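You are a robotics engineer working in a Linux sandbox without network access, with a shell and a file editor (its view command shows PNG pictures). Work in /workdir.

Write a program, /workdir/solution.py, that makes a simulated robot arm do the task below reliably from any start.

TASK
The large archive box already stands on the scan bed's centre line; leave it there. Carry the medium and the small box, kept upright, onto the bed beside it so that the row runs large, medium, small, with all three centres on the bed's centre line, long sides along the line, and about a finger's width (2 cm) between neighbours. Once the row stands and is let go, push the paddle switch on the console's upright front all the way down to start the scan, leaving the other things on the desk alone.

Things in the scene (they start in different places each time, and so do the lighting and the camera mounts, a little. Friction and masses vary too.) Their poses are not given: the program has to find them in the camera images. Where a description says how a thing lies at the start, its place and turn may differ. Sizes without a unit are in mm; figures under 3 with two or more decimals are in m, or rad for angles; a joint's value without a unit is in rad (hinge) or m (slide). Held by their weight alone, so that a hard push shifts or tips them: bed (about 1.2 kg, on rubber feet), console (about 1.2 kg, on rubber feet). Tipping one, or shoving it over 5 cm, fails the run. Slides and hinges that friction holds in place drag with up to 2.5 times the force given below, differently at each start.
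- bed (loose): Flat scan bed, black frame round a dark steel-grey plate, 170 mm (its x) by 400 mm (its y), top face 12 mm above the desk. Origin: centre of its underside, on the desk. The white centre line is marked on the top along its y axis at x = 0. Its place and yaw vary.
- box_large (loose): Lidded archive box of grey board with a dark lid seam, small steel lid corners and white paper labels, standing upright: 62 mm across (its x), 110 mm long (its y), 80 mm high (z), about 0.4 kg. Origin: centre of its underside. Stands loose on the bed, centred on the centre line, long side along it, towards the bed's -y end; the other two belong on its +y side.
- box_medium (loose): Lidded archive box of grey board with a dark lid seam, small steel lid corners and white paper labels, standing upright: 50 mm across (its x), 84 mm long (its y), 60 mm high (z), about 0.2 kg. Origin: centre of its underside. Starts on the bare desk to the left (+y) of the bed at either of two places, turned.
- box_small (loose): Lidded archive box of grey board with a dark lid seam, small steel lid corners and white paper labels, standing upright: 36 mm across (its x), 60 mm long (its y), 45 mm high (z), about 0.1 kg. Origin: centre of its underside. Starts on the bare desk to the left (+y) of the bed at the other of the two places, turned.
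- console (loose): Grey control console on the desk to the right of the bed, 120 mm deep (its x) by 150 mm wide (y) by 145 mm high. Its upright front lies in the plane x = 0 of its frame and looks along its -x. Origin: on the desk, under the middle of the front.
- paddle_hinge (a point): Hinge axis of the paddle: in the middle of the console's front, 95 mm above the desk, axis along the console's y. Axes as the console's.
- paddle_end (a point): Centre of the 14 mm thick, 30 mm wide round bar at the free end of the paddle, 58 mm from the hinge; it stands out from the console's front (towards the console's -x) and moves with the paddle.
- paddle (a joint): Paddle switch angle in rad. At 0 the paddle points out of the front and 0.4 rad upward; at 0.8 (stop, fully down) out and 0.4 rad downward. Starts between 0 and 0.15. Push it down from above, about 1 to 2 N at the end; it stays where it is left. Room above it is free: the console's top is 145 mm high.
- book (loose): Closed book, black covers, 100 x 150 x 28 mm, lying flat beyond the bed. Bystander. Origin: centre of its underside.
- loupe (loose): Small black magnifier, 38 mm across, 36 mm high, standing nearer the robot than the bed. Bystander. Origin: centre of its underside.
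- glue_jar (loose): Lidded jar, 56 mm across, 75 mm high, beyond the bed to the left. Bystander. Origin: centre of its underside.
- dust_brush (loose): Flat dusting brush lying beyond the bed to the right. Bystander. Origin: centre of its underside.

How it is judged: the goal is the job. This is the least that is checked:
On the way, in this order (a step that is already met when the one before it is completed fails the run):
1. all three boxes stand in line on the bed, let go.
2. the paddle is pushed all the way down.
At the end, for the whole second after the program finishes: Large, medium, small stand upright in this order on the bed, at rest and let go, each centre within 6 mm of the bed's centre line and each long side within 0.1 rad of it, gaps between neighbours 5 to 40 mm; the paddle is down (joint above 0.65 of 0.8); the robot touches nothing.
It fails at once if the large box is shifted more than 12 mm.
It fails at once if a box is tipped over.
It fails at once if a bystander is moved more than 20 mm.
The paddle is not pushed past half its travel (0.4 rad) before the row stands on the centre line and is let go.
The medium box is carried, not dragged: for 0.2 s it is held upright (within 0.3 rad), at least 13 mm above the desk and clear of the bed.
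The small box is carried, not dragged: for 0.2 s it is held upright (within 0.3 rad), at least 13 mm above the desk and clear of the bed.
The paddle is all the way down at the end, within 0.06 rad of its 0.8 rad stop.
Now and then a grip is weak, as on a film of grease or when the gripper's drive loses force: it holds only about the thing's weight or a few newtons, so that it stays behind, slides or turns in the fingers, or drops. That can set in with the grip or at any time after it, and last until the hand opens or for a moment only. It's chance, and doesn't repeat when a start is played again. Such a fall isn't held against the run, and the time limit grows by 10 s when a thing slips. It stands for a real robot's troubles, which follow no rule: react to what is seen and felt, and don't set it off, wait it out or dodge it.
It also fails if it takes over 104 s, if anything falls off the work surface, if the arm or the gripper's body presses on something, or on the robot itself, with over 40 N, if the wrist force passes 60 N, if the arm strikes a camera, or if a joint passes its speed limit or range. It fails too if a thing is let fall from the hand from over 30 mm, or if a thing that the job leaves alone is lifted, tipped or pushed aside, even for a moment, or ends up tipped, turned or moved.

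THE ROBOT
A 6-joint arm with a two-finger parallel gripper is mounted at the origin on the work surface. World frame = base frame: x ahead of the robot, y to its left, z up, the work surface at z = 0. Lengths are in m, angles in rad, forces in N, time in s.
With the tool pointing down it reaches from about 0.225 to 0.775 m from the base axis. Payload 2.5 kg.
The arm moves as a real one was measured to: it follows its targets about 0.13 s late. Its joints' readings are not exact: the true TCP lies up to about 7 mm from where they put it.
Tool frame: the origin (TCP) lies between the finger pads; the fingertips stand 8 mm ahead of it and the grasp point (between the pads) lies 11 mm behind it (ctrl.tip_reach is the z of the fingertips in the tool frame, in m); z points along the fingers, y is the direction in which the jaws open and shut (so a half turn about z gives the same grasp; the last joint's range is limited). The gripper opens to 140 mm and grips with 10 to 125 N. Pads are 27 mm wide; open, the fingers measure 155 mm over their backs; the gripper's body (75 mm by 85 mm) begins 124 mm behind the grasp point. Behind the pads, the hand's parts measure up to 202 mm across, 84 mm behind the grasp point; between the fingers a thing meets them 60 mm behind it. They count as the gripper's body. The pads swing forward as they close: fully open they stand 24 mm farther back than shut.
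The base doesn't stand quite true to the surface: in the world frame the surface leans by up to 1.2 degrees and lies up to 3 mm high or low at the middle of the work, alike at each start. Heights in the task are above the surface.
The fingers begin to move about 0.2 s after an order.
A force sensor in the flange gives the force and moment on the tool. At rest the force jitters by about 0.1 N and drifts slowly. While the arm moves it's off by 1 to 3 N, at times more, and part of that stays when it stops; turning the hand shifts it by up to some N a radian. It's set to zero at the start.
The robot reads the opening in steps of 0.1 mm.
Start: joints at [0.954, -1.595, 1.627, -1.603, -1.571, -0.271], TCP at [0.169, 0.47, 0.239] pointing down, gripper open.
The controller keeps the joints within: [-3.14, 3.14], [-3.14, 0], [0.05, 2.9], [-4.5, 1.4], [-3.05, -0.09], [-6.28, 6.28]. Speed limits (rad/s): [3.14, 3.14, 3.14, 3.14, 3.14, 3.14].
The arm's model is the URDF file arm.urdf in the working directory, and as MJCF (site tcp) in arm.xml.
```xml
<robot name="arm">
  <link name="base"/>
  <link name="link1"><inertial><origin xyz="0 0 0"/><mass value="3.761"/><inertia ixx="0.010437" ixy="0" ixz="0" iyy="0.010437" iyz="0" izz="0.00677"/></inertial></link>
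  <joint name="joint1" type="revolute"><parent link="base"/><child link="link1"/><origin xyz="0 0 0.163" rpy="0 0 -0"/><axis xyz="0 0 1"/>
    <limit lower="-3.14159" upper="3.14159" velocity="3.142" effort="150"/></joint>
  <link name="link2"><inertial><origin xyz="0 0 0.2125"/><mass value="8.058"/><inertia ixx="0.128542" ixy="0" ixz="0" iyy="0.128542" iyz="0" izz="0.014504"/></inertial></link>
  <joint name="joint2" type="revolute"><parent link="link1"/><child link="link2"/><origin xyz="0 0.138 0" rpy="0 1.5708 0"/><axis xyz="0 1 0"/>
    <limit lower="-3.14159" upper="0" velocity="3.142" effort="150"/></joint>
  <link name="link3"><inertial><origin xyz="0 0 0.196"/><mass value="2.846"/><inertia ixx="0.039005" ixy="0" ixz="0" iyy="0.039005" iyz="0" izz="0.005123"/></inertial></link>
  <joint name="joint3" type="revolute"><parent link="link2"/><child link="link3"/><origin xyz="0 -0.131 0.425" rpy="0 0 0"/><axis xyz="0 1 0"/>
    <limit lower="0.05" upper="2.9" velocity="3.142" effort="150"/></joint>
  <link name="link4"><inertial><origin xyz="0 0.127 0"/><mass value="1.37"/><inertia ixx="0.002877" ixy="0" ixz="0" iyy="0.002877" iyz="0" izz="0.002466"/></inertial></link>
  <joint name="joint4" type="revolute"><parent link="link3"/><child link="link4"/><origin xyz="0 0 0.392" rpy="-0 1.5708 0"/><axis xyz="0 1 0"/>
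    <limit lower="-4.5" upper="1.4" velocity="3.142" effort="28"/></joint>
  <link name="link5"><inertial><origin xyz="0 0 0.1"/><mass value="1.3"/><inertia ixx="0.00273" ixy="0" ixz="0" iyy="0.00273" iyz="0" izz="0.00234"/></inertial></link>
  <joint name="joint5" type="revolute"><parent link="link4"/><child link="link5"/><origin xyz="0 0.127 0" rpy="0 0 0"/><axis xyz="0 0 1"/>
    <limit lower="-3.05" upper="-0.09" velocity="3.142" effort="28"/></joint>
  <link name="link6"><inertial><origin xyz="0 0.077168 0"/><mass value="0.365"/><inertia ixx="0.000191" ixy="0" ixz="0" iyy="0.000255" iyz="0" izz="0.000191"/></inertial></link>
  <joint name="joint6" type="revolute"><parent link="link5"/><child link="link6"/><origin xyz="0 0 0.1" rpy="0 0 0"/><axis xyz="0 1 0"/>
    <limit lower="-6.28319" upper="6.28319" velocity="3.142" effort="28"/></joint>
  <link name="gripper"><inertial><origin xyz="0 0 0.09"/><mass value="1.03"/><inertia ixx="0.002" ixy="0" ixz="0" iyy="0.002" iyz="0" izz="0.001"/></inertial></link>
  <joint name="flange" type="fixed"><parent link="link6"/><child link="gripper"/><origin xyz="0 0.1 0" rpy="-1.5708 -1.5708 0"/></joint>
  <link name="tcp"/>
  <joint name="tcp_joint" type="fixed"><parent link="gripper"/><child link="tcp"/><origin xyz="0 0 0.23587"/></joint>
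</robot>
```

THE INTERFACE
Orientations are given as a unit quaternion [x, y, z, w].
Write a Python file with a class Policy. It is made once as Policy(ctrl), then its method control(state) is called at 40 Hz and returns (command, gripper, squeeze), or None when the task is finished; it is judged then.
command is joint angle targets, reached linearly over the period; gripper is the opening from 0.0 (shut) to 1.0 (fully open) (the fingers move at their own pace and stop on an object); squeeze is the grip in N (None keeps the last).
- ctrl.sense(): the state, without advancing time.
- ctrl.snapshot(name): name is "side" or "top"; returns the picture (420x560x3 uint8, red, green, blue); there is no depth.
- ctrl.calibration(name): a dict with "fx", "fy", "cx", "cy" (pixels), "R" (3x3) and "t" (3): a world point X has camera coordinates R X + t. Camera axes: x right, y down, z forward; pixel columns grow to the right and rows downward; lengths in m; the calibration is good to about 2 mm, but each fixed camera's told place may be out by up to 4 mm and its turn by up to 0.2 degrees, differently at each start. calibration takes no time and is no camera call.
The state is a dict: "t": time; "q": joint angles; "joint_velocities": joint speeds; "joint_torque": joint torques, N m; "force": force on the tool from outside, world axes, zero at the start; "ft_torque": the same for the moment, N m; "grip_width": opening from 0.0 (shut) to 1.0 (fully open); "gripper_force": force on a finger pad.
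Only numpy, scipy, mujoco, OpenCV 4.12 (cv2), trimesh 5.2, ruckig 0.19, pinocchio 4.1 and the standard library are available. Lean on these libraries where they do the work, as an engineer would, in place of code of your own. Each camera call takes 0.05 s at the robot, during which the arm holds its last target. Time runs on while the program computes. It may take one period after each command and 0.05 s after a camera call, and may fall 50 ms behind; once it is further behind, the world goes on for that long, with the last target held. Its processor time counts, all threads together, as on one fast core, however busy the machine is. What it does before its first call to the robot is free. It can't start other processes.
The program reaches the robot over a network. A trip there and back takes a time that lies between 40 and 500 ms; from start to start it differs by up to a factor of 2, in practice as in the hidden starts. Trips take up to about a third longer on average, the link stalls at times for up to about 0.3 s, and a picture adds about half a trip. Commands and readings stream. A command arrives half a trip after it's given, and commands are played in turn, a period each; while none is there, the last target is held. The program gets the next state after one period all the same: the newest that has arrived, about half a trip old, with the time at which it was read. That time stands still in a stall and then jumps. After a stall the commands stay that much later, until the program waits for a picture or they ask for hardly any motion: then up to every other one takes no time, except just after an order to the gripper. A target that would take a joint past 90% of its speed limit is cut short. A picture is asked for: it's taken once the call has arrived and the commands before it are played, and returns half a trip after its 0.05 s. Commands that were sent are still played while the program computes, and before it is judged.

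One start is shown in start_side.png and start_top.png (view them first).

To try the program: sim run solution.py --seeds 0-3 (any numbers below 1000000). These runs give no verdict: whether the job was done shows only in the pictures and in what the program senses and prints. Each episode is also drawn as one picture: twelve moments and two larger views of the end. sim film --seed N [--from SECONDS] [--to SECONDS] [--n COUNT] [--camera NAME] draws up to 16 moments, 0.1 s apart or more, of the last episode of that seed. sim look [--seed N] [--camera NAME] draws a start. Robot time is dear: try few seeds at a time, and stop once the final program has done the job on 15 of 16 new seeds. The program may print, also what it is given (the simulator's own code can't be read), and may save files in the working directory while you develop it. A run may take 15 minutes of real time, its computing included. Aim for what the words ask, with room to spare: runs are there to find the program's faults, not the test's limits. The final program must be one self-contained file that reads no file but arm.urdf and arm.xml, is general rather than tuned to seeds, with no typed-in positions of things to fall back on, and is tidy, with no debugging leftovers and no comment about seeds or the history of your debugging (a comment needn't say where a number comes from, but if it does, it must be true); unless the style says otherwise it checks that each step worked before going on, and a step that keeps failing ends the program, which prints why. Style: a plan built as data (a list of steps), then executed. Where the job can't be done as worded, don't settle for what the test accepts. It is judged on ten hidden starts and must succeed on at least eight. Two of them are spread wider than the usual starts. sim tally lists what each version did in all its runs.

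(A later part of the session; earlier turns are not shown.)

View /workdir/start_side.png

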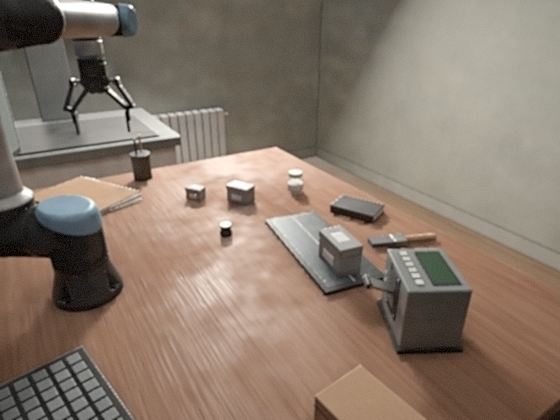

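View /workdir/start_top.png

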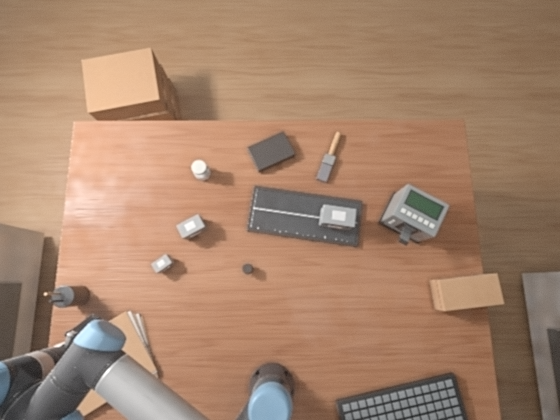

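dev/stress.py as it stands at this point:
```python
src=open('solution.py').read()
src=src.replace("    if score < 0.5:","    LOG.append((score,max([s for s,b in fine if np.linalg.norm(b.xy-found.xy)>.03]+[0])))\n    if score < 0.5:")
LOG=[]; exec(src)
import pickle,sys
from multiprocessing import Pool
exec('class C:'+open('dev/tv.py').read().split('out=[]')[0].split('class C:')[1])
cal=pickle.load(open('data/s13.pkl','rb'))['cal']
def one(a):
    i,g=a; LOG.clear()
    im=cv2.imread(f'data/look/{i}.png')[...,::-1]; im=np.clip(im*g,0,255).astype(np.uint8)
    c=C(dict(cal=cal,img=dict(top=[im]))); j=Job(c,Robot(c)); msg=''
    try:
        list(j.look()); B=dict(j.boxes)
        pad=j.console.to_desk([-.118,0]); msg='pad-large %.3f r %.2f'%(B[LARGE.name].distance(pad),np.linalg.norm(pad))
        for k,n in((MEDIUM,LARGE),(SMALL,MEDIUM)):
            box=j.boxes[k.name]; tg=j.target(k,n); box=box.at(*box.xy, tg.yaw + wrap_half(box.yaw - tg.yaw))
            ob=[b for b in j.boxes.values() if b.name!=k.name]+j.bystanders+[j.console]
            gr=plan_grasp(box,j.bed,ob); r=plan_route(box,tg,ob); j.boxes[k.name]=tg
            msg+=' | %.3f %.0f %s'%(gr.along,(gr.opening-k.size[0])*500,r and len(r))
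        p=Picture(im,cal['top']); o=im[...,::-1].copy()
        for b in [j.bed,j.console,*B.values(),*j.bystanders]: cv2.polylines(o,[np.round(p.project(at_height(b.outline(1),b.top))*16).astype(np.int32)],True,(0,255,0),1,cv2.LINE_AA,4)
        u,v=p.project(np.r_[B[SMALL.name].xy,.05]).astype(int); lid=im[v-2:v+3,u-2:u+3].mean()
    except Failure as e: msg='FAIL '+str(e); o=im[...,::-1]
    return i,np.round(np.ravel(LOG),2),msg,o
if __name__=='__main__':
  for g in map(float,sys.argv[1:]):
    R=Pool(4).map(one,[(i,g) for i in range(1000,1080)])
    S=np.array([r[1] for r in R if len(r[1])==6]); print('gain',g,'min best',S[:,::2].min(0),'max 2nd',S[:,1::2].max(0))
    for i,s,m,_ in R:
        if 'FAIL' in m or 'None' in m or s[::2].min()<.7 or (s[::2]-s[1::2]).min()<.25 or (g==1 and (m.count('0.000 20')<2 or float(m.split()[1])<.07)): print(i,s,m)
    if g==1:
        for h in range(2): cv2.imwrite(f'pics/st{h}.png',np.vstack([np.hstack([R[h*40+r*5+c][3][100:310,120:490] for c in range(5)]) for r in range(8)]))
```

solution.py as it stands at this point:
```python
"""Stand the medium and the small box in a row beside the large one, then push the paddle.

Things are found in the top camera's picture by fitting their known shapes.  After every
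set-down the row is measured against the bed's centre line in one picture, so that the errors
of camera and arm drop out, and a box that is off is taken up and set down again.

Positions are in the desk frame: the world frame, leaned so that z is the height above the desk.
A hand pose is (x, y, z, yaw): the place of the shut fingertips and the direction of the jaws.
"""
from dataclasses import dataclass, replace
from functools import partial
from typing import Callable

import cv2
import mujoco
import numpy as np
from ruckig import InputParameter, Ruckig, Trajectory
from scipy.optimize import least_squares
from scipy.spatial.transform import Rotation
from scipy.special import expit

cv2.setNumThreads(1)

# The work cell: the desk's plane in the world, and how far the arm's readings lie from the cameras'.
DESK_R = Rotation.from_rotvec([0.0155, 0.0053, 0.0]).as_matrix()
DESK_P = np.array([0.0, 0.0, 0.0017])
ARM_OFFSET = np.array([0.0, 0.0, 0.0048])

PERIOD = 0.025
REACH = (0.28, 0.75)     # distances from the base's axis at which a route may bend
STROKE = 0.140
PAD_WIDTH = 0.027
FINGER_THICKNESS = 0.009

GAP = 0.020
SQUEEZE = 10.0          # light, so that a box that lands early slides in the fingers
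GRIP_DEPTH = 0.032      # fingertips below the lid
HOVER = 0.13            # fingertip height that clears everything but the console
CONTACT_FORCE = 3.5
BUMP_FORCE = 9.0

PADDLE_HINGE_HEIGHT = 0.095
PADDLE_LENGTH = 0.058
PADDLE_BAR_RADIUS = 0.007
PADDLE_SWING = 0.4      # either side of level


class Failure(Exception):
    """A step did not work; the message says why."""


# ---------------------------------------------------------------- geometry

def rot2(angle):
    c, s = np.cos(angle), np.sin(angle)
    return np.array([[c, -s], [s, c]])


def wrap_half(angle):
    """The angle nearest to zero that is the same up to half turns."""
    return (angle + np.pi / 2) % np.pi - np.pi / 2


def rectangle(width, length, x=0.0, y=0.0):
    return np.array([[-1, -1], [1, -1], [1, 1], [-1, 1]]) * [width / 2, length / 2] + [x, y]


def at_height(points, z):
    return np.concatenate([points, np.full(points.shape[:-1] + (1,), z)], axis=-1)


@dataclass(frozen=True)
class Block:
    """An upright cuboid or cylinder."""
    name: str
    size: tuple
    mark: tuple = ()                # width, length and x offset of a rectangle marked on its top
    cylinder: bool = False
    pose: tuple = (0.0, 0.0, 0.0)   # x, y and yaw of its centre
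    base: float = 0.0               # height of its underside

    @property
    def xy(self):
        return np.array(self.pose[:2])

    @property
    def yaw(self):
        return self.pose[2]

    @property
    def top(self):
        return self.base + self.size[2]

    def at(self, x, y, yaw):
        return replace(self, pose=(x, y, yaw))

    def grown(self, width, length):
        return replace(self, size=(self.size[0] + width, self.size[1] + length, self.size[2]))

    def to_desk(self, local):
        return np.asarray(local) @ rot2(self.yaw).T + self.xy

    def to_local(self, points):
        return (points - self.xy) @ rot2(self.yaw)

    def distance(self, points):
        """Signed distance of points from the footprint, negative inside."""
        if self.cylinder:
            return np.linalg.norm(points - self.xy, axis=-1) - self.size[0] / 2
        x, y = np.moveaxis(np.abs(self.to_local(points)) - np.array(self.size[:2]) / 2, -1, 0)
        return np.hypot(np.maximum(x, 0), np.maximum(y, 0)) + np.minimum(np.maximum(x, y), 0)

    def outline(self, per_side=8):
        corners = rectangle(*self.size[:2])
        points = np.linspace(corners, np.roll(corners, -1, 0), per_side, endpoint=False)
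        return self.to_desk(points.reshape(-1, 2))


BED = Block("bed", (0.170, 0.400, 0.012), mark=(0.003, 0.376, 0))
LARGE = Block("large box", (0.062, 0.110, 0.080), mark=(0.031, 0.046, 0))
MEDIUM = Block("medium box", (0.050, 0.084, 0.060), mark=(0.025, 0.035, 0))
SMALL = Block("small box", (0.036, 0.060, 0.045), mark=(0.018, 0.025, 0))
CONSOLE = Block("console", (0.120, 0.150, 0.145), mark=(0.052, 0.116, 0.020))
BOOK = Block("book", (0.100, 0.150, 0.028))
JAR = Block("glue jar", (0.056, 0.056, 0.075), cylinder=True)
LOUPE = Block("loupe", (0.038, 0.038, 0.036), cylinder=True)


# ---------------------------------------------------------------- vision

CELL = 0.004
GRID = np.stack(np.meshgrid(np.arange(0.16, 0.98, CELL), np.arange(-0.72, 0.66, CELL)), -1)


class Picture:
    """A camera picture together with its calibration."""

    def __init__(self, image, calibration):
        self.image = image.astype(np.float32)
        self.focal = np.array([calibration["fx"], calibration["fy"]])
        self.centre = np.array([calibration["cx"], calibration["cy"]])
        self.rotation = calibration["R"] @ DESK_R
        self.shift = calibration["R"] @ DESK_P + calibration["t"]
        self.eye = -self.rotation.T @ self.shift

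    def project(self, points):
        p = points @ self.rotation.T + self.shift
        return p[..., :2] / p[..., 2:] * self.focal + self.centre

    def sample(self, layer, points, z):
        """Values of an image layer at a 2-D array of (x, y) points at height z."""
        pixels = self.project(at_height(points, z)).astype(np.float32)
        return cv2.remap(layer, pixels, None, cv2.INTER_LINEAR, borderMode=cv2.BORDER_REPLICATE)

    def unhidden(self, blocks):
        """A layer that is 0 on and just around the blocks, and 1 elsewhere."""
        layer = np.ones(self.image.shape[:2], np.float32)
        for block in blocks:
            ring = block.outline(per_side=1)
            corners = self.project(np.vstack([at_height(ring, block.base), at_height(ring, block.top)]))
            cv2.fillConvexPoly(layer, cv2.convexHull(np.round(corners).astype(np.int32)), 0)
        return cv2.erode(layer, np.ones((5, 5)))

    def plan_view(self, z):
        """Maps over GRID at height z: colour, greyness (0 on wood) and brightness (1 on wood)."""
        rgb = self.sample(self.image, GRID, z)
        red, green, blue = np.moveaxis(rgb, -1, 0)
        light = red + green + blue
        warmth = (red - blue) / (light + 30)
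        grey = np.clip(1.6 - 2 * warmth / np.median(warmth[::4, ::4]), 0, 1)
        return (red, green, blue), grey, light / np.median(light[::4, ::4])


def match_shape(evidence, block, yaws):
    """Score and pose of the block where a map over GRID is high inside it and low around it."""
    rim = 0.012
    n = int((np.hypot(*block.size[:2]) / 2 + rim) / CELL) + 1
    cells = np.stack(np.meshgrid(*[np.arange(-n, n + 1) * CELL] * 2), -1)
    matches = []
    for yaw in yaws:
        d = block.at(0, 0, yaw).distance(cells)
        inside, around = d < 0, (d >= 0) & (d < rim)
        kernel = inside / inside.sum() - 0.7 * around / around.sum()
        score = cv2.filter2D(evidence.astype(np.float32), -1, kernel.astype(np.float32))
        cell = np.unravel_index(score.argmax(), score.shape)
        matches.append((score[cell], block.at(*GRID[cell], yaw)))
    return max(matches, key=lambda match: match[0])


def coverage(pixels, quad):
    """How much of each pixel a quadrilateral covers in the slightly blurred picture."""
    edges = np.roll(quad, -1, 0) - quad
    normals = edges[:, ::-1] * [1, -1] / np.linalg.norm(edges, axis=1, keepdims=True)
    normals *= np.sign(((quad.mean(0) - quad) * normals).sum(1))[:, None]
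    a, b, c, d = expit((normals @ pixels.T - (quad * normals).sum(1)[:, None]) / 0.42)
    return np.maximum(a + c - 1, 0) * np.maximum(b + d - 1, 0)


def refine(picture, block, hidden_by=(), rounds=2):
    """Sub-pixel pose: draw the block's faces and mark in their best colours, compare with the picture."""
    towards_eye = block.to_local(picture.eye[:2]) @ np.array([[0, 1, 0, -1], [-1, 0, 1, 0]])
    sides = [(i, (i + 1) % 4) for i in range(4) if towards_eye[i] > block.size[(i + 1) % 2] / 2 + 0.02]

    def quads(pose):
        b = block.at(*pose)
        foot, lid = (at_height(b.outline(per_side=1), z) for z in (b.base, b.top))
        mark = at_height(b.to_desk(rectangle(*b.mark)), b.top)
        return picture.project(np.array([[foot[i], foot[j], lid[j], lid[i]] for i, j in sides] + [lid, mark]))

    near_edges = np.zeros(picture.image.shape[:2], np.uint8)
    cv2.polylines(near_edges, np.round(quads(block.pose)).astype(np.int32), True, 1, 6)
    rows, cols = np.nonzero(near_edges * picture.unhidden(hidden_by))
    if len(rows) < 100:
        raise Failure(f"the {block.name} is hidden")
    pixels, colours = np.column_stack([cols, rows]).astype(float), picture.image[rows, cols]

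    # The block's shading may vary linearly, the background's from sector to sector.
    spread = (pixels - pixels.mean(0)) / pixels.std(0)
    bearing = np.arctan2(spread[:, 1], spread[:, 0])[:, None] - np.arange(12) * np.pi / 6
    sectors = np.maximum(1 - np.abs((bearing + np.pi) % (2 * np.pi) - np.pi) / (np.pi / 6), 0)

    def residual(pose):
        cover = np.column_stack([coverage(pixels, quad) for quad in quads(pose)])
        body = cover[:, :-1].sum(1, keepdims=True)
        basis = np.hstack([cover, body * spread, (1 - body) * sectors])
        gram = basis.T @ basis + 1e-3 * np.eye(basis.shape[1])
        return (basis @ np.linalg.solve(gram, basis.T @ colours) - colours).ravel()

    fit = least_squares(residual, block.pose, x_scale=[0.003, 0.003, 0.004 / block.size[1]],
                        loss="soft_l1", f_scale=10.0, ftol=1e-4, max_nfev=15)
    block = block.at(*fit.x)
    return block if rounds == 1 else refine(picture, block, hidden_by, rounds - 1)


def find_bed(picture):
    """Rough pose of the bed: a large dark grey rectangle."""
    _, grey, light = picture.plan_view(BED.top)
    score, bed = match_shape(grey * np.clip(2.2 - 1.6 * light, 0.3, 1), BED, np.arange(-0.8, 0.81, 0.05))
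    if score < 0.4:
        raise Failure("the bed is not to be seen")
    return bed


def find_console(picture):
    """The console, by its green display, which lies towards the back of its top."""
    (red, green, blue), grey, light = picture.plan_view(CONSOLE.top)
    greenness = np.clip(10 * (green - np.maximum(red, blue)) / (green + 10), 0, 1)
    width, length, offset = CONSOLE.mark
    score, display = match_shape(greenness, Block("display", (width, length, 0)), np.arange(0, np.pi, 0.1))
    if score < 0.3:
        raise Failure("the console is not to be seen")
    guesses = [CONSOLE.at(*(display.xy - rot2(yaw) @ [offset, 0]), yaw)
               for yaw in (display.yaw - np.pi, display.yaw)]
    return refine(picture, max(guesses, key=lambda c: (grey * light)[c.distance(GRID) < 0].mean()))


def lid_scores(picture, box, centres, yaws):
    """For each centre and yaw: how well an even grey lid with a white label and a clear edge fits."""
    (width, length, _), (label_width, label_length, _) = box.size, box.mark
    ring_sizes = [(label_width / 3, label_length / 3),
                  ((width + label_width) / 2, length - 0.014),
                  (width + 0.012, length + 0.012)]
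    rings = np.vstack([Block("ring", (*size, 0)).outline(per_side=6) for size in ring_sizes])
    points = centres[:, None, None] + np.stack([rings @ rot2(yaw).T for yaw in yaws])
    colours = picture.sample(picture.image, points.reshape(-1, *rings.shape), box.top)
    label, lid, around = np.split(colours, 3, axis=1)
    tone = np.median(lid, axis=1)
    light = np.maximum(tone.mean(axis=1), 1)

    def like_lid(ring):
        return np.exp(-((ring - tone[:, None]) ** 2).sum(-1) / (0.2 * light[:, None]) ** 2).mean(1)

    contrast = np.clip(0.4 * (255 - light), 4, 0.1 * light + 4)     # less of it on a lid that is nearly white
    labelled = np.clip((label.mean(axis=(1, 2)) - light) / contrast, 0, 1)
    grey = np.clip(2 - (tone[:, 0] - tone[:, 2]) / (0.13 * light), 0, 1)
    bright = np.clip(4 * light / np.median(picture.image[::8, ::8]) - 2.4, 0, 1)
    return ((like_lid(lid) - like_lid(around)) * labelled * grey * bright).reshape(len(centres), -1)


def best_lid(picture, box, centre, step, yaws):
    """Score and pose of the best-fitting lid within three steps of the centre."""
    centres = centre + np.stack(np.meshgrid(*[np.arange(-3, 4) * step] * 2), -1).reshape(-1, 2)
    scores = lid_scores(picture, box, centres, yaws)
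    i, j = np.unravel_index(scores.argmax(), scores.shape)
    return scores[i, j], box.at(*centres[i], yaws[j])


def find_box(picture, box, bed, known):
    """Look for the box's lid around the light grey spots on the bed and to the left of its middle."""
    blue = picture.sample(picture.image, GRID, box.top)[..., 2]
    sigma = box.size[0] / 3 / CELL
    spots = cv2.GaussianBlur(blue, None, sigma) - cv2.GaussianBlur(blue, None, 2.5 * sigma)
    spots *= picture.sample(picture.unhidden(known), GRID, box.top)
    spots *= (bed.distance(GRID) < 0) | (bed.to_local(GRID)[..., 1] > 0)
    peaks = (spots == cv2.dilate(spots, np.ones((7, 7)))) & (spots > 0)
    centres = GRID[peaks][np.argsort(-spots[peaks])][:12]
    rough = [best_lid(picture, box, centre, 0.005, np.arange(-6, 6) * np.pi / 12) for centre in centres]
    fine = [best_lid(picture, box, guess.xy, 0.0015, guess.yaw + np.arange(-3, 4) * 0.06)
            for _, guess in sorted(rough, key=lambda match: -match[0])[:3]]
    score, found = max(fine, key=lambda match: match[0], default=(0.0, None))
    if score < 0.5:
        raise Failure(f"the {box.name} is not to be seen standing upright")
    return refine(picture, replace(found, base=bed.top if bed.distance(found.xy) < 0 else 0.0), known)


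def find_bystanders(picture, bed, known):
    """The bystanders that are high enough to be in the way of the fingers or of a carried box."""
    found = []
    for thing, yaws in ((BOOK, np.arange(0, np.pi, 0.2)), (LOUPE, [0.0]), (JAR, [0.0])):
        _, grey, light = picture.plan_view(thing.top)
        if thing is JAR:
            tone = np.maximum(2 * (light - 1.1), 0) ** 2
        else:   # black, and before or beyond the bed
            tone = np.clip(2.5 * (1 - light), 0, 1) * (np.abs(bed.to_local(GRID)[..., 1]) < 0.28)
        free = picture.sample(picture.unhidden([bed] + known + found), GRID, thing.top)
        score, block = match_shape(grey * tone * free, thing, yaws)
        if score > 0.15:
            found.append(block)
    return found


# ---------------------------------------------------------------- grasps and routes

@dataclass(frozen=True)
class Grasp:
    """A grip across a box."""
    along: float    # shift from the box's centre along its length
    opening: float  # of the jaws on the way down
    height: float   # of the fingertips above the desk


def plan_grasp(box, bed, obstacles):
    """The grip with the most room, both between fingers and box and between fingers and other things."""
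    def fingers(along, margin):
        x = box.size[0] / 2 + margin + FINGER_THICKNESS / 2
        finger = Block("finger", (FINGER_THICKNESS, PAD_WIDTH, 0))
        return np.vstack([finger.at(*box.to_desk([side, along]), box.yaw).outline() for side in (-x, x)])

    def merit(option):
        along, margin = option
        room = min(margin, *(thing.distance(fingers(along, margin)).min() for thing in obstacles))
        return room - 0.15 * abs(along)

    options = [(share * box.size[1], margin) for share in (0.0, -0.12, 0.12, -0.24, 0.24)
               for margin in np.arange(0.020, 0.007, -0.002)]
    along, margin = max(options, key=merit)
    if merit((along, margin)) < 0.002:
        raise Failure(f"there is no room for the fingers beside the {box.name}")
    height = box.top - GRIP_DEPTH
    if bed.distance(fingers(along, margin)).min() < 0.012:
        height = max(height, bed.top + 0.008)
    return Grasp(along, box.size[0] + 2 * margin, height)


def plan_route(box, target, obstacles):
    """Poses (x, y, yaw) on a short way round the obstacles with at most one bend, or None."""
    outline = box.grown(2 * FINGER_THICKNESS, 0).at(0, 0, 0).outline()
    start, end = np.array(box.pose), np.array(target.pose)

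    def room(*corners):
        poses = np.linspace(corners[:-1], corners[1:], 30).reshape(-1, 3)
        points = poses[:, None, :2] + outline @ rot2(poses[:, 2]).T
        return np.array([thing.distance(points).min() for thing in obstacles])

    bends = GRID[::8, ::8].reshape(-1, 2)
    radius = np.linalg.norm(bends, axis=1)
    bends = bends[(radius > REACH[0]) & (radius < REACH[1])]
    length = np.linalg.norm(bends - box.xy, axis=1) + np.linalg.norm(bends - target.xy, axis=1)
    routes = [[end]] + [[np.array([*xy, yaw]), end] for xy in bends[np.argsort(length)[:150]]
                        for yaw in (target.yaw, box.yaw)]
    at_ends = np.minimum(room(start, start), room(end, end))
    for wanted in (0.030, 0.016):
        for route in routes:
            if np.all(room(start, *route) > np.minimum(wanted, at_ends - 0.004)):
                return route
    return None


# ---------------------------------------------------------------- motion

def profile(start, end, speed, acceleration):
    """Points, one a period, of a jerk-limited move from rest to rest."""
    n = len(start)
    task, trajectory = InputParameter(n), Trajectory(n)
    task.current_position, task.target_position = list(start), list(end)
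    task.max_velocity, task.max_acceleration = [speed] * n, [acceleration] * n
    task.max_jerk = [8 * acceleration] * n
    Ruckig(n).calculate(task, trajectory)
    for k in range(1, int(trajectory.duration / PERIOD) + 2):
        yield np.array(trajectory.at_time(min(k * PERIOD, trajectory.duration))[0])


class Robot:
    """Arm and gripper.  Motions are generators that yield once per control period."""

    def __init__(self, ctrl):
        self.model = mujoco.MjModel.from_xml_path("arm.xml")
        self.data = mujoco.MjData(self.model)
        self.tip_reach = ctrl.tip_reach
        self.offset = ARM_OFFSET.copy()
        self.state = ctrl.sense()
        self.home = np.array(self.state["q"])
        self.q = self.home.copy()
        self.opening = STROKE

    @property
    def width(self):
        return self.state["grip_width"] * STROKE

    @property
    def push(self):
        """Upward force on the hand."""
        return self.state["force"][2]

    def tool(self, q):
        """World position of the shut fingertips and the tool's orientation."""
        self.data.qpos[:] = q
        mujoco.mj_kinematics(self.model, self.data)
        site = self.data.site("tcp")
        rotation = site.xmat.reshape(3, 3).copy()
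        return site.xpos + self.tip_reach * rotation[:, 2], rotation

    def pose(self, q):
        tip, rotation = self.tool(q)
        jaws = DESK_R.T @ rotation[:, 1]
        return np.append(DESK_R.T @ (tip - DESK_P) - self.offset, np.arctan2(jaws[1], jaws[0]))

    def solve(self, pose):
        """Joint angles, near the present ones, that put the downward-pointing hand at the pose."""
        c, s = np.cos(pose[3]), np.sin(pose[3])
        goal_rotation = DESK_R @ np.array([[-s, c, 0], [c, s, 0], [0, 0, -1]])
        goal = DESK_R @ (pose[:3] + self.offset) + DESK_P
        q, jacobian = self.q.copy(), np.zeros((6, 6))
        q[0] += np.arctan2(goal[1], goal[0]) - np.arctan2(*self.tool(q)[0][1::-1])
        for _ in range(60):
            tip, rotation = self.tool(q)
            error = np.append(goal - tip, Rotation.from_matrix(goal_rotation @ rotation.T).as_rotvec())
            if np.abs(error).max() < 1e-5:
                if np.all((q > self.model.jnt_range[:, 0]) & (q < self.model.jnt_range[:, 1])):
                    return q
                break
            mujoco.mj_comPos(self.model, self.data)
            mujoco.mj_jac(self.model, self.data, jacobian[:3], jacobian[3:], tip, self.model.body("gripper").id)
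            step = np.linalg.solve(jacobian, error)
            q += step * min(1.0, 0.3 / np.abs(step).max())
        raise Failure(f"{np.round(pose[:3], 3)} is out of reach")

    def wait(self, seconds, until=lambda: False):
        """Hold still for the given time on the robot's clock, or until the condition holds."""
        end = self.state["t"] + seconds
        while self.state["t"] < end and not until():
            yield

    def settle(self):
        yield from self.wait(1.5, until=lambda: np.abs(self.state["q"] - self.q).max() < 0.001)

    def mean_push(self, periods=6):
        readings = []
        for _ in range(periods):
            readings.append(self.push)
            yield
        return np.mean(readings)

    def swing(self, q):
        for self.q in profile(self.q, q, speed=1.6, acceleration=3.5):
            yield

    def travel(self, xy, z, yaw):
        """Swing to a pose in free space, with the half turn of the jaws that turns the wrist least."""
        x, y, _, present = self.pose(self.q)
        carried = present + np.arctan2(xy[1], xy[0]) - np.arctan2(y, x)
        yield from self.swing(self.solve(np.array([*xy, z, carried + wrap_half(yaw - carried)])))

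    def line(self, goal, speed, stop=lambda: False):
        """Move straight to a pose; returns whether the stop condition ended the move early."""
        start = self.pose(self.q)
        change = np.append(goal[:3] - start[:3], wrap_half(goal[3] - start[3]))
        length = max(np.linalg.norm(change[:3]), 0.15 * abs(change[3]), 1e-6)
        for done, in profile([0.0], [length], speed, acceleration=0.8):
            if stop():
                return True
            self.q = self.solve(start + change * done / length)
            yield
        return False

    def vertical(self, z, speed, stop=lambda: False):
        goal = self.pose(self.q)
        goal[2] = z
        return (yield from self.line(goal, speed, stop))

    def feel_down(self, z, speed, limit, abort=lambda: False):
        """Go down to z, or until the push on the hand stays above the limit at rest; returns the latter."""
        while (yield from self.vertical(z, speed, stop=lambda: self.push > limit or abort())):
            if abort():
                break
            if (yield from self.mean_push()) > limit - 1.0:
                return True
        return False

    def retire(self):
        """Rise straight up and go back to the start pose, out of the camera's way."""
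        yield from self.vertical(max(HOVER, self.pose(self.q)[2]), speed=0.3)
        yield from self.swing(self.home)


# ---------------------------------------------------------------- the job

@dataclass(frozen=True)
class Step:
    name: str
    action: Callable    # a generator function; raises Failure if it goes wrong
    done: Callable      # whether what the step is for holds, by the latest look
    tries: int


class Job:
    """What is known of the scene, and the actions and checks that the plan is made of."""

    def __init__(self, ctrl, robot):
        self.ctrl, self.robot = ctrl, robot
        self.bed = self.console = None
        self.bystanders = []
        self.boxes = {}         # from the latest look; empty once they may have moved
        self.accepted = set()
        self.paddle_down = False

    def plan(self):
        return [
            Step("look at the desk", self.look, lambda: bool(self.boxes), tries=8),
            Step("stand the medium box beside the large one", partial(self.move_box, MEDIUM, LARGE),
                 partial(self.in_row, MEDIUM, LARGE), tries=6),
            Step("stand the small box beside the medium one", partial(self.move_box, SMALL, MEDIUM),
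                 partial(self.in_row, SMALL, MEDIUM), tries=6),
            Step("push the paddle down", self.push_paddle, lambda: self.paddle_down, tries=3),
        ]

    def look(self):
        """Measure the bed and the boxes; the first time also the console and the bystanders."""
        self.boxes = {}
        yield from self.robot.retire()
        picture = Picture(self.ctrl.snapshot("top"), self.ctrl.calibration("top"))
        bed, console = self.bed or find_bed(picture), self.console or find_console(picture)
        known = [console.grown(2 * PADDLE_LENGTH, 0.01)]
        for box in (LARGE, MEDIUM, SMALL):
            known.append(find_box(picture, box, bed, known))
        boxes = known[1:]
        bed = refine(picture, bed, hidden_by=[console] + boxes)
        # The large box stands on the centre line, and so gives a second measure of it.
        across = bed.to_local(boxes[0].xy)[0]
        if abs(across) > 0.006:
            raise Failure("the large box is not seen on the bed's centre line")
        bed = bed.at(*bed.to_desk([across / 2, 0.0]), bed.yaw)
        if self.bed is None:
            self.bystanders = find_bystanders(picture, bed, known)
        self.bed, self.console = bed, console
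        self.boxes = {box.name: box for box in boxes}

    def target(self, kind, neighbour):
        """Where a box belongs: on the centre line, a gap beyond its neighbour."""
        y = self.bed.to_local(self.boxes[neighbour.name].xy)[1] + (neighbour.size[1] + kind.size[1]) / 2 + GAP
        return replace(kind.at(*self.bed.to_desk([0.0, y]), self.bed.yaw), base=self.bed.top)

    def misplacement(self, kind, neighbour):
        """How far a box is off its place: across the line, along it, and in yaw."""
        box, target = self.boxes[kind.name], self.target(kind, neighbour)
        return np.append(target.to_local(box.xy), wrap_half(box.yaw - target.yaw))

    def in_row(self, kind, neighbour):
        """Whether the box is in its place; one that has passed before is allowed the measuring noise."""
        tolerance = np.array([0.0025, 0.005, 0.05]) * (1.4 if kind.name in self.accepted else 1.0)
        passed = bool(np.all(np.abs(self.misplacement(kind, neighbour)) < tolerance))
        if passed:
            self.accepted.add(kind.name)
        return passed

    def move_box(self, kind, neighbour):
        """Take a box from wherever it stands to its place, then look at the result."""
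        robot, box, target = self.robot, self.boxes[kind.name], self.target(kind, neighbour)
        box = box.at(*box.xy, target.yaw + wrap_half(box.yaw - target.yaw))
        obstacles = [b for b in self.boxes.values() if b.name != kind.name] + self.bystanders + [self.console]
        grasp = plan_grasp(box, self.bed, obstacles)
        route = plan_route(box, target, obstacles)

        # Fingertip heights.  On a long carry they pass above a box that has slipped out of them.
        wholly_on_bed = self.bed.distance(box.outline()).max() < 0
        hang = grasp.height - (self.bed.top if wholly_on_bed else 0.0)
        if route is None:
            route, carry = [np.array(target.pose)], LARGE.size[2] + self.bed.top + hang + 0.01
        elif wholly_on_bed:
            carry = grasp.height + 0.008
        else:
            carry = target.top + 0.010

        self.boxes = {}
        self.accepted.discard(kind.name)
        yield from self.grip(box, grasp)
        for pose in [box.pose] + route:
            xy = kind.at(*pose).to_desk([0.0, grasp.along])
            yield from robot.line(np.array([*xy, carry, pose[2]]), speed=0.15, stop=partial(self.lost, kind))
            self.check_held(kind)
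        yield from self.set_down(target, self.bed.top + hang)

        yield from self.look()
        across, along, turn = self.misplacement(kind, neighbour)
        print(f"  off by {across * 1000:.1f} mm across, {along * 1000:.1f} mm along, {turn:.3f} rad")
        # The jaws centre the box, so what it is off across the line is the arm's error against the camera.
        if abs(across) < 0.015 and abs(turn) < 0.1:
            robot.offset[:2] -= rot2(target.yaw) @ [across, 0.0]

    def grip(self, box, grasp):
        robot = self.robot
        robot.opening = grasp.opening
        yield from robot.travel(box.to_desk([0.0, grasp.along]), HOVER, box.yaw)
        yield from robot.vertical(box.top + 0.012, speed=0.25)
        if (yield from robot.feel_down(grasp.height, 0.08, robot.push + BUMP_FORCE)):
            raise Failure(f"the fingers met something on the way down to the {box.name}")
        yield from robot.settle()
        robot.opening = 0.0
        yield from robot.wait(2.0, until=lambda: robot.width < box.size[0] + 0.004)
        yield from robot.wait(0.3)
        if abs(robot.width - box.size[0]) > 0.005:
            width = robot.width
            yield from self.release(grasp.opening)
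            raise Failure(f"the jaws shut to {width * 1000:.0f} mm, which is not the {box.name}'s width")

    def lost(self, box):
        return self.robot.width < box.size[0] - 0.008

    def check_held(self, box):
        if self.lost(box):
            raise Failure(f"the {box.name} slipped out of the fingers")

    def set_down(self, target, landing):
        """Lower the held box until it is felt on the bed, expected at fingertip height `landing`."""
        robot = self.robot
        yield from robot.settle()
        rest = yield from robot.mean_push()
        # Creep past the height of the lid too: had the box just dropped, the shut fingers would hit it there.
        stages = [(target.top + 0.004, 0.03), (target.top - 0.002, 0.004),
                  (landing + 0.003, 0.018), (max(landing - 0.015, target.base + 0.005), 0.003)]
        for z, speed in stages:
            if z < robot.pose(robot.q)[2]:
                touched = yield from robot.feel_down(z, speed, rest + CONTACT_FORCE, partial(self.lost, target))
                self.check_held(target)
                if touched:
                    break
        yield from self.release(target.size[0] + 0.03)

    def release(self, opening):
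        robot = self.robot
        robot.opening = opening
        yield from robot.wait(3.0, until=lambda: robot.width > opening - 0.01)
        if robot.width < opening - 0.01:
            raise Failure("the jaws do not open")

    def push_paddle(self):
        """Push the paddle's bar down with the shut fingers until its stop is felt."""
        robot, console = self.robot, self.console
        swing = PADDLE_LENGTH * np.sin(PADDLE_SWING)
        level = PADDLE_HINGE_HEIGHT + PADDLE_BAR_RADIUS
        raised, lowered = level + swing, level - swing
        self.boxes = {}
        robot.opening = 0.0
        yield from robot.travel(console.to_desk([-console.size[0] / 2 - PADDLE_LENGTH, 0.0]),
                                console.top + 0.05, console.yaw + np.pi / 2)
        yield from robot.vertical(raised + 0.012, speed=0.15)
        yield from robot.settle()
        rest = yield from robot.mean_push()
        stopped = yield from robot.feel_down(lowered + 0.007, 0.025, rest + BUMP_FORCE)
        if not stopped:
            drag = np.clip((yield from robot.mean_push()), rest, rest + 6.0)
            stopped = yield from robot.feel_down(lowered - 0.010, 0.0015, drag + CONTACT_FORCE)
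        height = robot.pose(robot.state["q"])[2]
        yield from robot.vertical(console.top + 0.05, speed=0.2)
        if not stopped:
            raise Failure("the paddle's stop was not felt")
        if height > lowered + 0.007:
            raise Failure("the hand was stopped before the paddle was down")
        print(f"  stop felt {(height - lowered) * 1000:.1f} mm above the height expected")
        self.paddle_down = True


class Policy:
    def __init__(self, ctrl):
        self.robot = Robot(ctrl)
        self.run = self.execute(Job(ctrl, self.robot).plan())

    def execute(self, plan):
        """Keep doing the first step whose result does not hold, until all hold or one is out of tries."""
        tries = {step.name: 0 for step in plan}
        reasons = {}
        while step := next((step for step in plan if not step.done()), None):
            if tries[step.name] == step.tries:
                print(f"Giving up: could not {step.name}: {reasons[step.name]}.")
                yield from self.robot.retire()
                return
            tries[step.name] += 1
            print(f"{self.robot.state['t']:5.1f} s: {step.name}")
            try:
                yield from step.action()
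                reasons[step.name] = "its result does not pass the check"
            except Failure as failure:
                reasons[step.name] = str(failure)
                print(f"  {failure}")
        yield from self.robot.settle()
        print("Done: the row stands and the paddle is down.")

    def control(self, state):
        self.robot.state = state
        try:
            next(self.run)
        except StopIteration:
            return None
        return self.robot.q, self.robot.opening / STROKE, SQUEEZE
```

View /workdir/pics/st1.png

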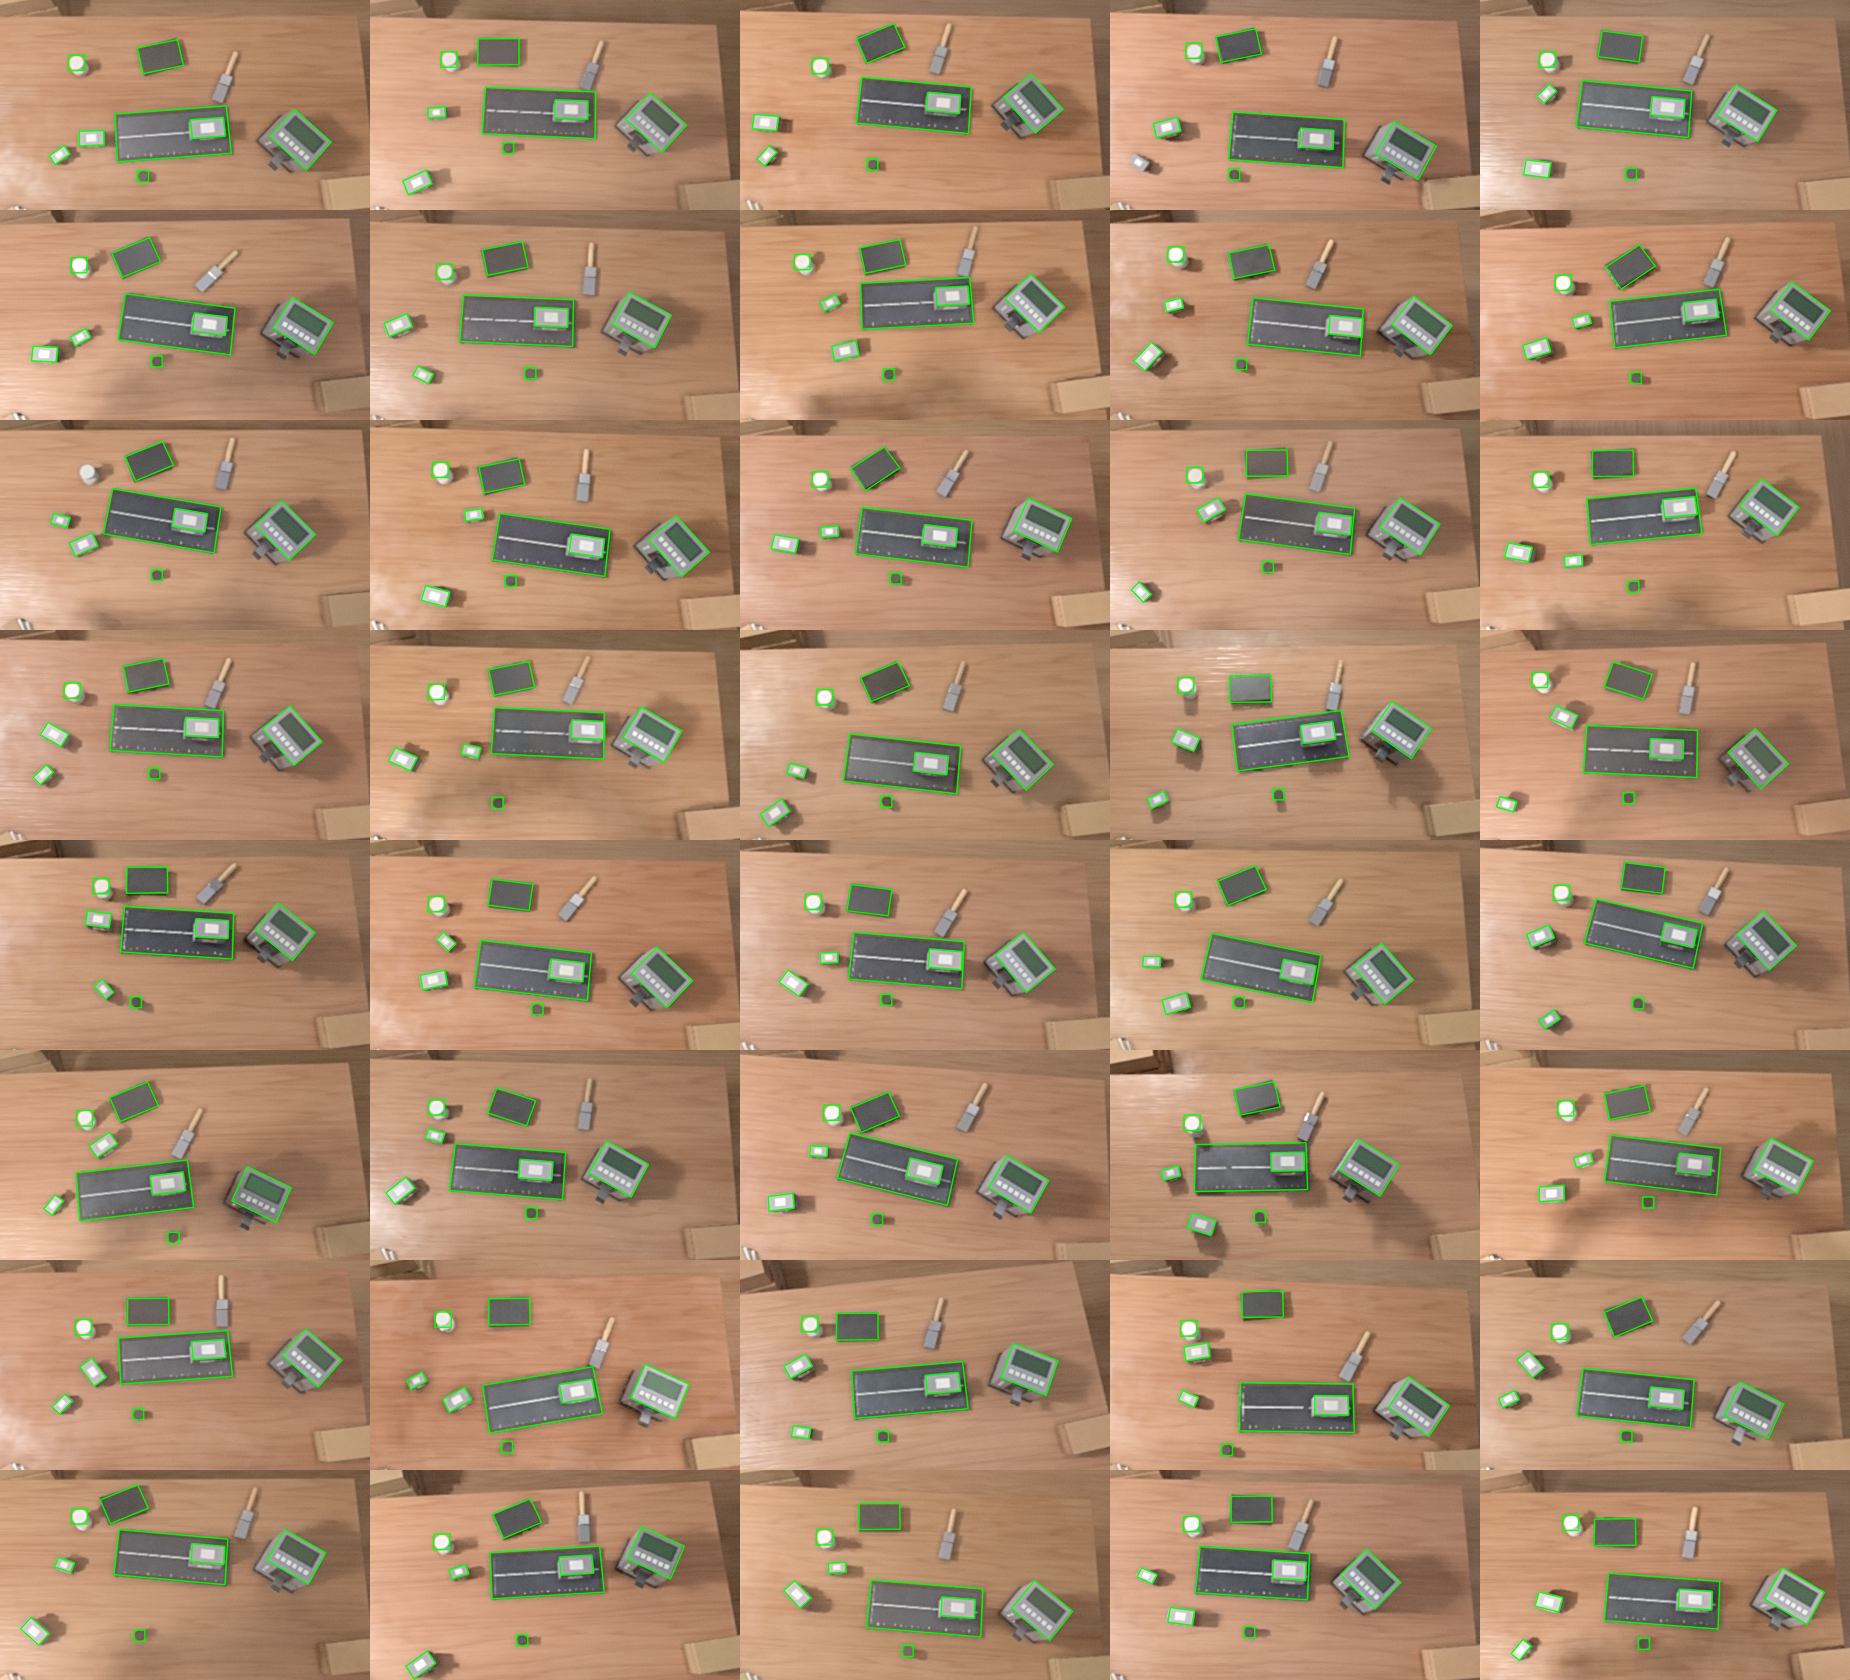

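```bash
cd /workdir; cat > dev/feat.py <<'E'
src=open('solution.py').read()
src=src.replace("    if score < 0.5:","    LOG.append([(s,b,feat(picture,b)) for s,b in sorted(fine,key=lambda m:-m[0])])\n    if score < 0.5:")
LOG=[]; exec(src)
def feat(p,b):
    (w,l,_),(lw,ll,_)=b.size,b.mark
    R=[p.sample(p.image,b.to_desk(Block('',(*s,0)).outline(6))[None],b.top)[0].mean(-1) for s in((lw/3,ll/3),((w+lw)/2,l-.014))]
    return np.round([np.median(R[1]),R[0].mean()-np.median(R[1]),R[0].min()-np.percentile(R[1],85),R[1].std()])
import pickle
from multiprocessing import Pool
exec('class C:'+open('dev/tv.py').read().split('out=[]')[0].split('class C:')[1])
cal=pickle.load(open('data/s13.pkl','rb'))['cal']
def one(i):
    LOG.clear(); im=cv2.imread(f'data/look/{i}.png')[...,::-1]; c=C(dict(cal=cal,img=dict(top=[im]))); j=Job(c,Robot(c)); list(j.look()); return list(LOG)
R=Pool(4).map(one,range(1000,1080))
for k in range(3):
    T=np.array([r[k][0][2] for r in R]); print(k,'winner pct 0,3,50,97,100\n',np.percentile(T,[0,3,50,97,100],axis=0))
    F=[(round(float(s),2),1000+i,b.xy.round(2).tolist(),f.tolist()) for i,r in enumerate(R) for s,b,f in r[k][1:] if np.linalg.norm(b.xy-r[k][0][1].xy)>.03]
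    for f in sorted(F)[::-1][:8]: print('  ',f)
print(R[43][2])
E
OMP_NUM_THREADS=1 python dev/feat.py | sed 's/np.float[0-9]*//g'
```

```text
0 winner pct 0,3,50,97,100
 [[151.    33.    27.     2.  ]
 [158.    38.74  32.11   2.  ]
 [177.5   52.    47.     3.  ]
 [193.26  66.63  60.     5.63]
 [196.    68.    62.     7.  ]]
   (0.65, 1024, [0.18, 0.56], [206.0, 23.0, 12.0, 43.0])
   (0.6, 1056, [0.16, 0.59], [212.0, 17.0, 6.0, 41.0])
   (0.59, 1022, [0.18, 0.55], [204.0, 25.0, 8.0, 37.0])
   (0.59, 1019, [0.58, 0.34], [187.0, 62.0, 42.0, 10.0])
   (0.57, 1044, [0.15, 0.57], [163.0, 64.0, 20.0, 36.0])
   (0.56, 1053, [0.25, 0.67], [223.0, 16.0, 4.0, 39.0])
   (0.56, 1051, [0.35, 0.3], [196.0, 56.0, 42.0, 11.0])
   (0.56, 1030, [0.39, 0.2], [178.0, 63.0, 46.0, 9.0])
1 winner pct 0,3,50,97,100
 [[162.    30.    21.     1.  ]
 [181.37  33.11  30.11   2.  ]
 [199.    50.5   46.     2.  ]
 [217.52  63.63  60.63   5.  ]
 [225.    67.    63.     6.  ]]
   (0.71, 1007, [0.17, 0.57], [195.0, 25.0, 3.0, 12.0])
   (0.7, 1044, [0.15, 0.59], [211.0, 24.0, 9.0, 11.0])
   (0.69, 1054, [0.17, 0.6], [214.0, 17.0, 2.0, 12.0])
   (0.69, 1045, [0.17, 0.58], [203.0, 23.0, 1.0, 11.0])
   (0.69, 1023, [0.16, 0.62], [200.0, 32.0, 9.0, 13.0])
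   (0.68, 1053, [0.19, 0.61], [206.0, 24.0, 6.0, 11.0])
   (0.68, 1051, [0.2, 0.64], [213.0, 22.0, 7.0, 10.0])
   (0.68, 1028, [0.17, 0.61], [216.0, 19.0, 8.0, 10.0])
2 winner pct 0,3,50,97,100
 [[164.     9.    -4.     1.  ]
 [173.48  30.22  25.59   2.  ]
 [198.    51.    48.     2.  ]
 [220.04  63.63  60.     5.89]
 [237.    73.    69.     8.  ]]
   (0.89, 1077, [0.21, 0.66], [240.0, 6.0, 2.0, 5.0])
   (0.87, 1073, [0.19, 0.66], [244.0, 5.0, -1.0, 3.0])
   (0.82, 1027, [0.54, 0.43], [192.0, 50.0, 46.0, 2.0])
   (0.78, 1043, [0.4, 0.43], [188.0, 65.0, 61.0, 2.0])
   (0.76, 1038, [0.15, 0.62], [243.0, 5.0, -9.0, 10.0])
   (0.75, 1021, [0.73, 0.23], [245.0, 4.0, -4.0, 18.0])
   (0.73, 1012, [0.78, 0.31], [250.0, 4.0, -1.0, 14.0])
   (0.72, 1069, [0.76, 0.24], [250.0, 5.0, -2.0, 18.0])
[((0.8058277), Block(name='small box', size=(0.036, 0.06, 0.045), mark=(0.018, 0.025, 0), cylinder=False, pose=((0.19400000000000006), (0.6170000000000012), (0.9271975511965976)), base=0.0), array([237.,   9.,  -4.,   7.], dtype=float32)), ((0.7753557), Block(name='small box', size=(0.036, 0.06, 0.045), mark=(0.018, 0.025, 0), cylinder=False, pose=((0.39900000000000024), (0.42950000000000105), (-0.5835987755982988)), base=0.0), array([188.,  65.,  61.,   2.], dtype=float32)), ((0.61108166), Block(name='small box', size=(0.036, 0.06, 0.045), mark=(0.018, 0.025, 0), cylinder=False, pose=((0.7820000000000006), (0.24300000000000088), (1.3089969389957472)), base=0.0), array([221.,  14.,  -2.,  17.], dtype=float32))]
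```

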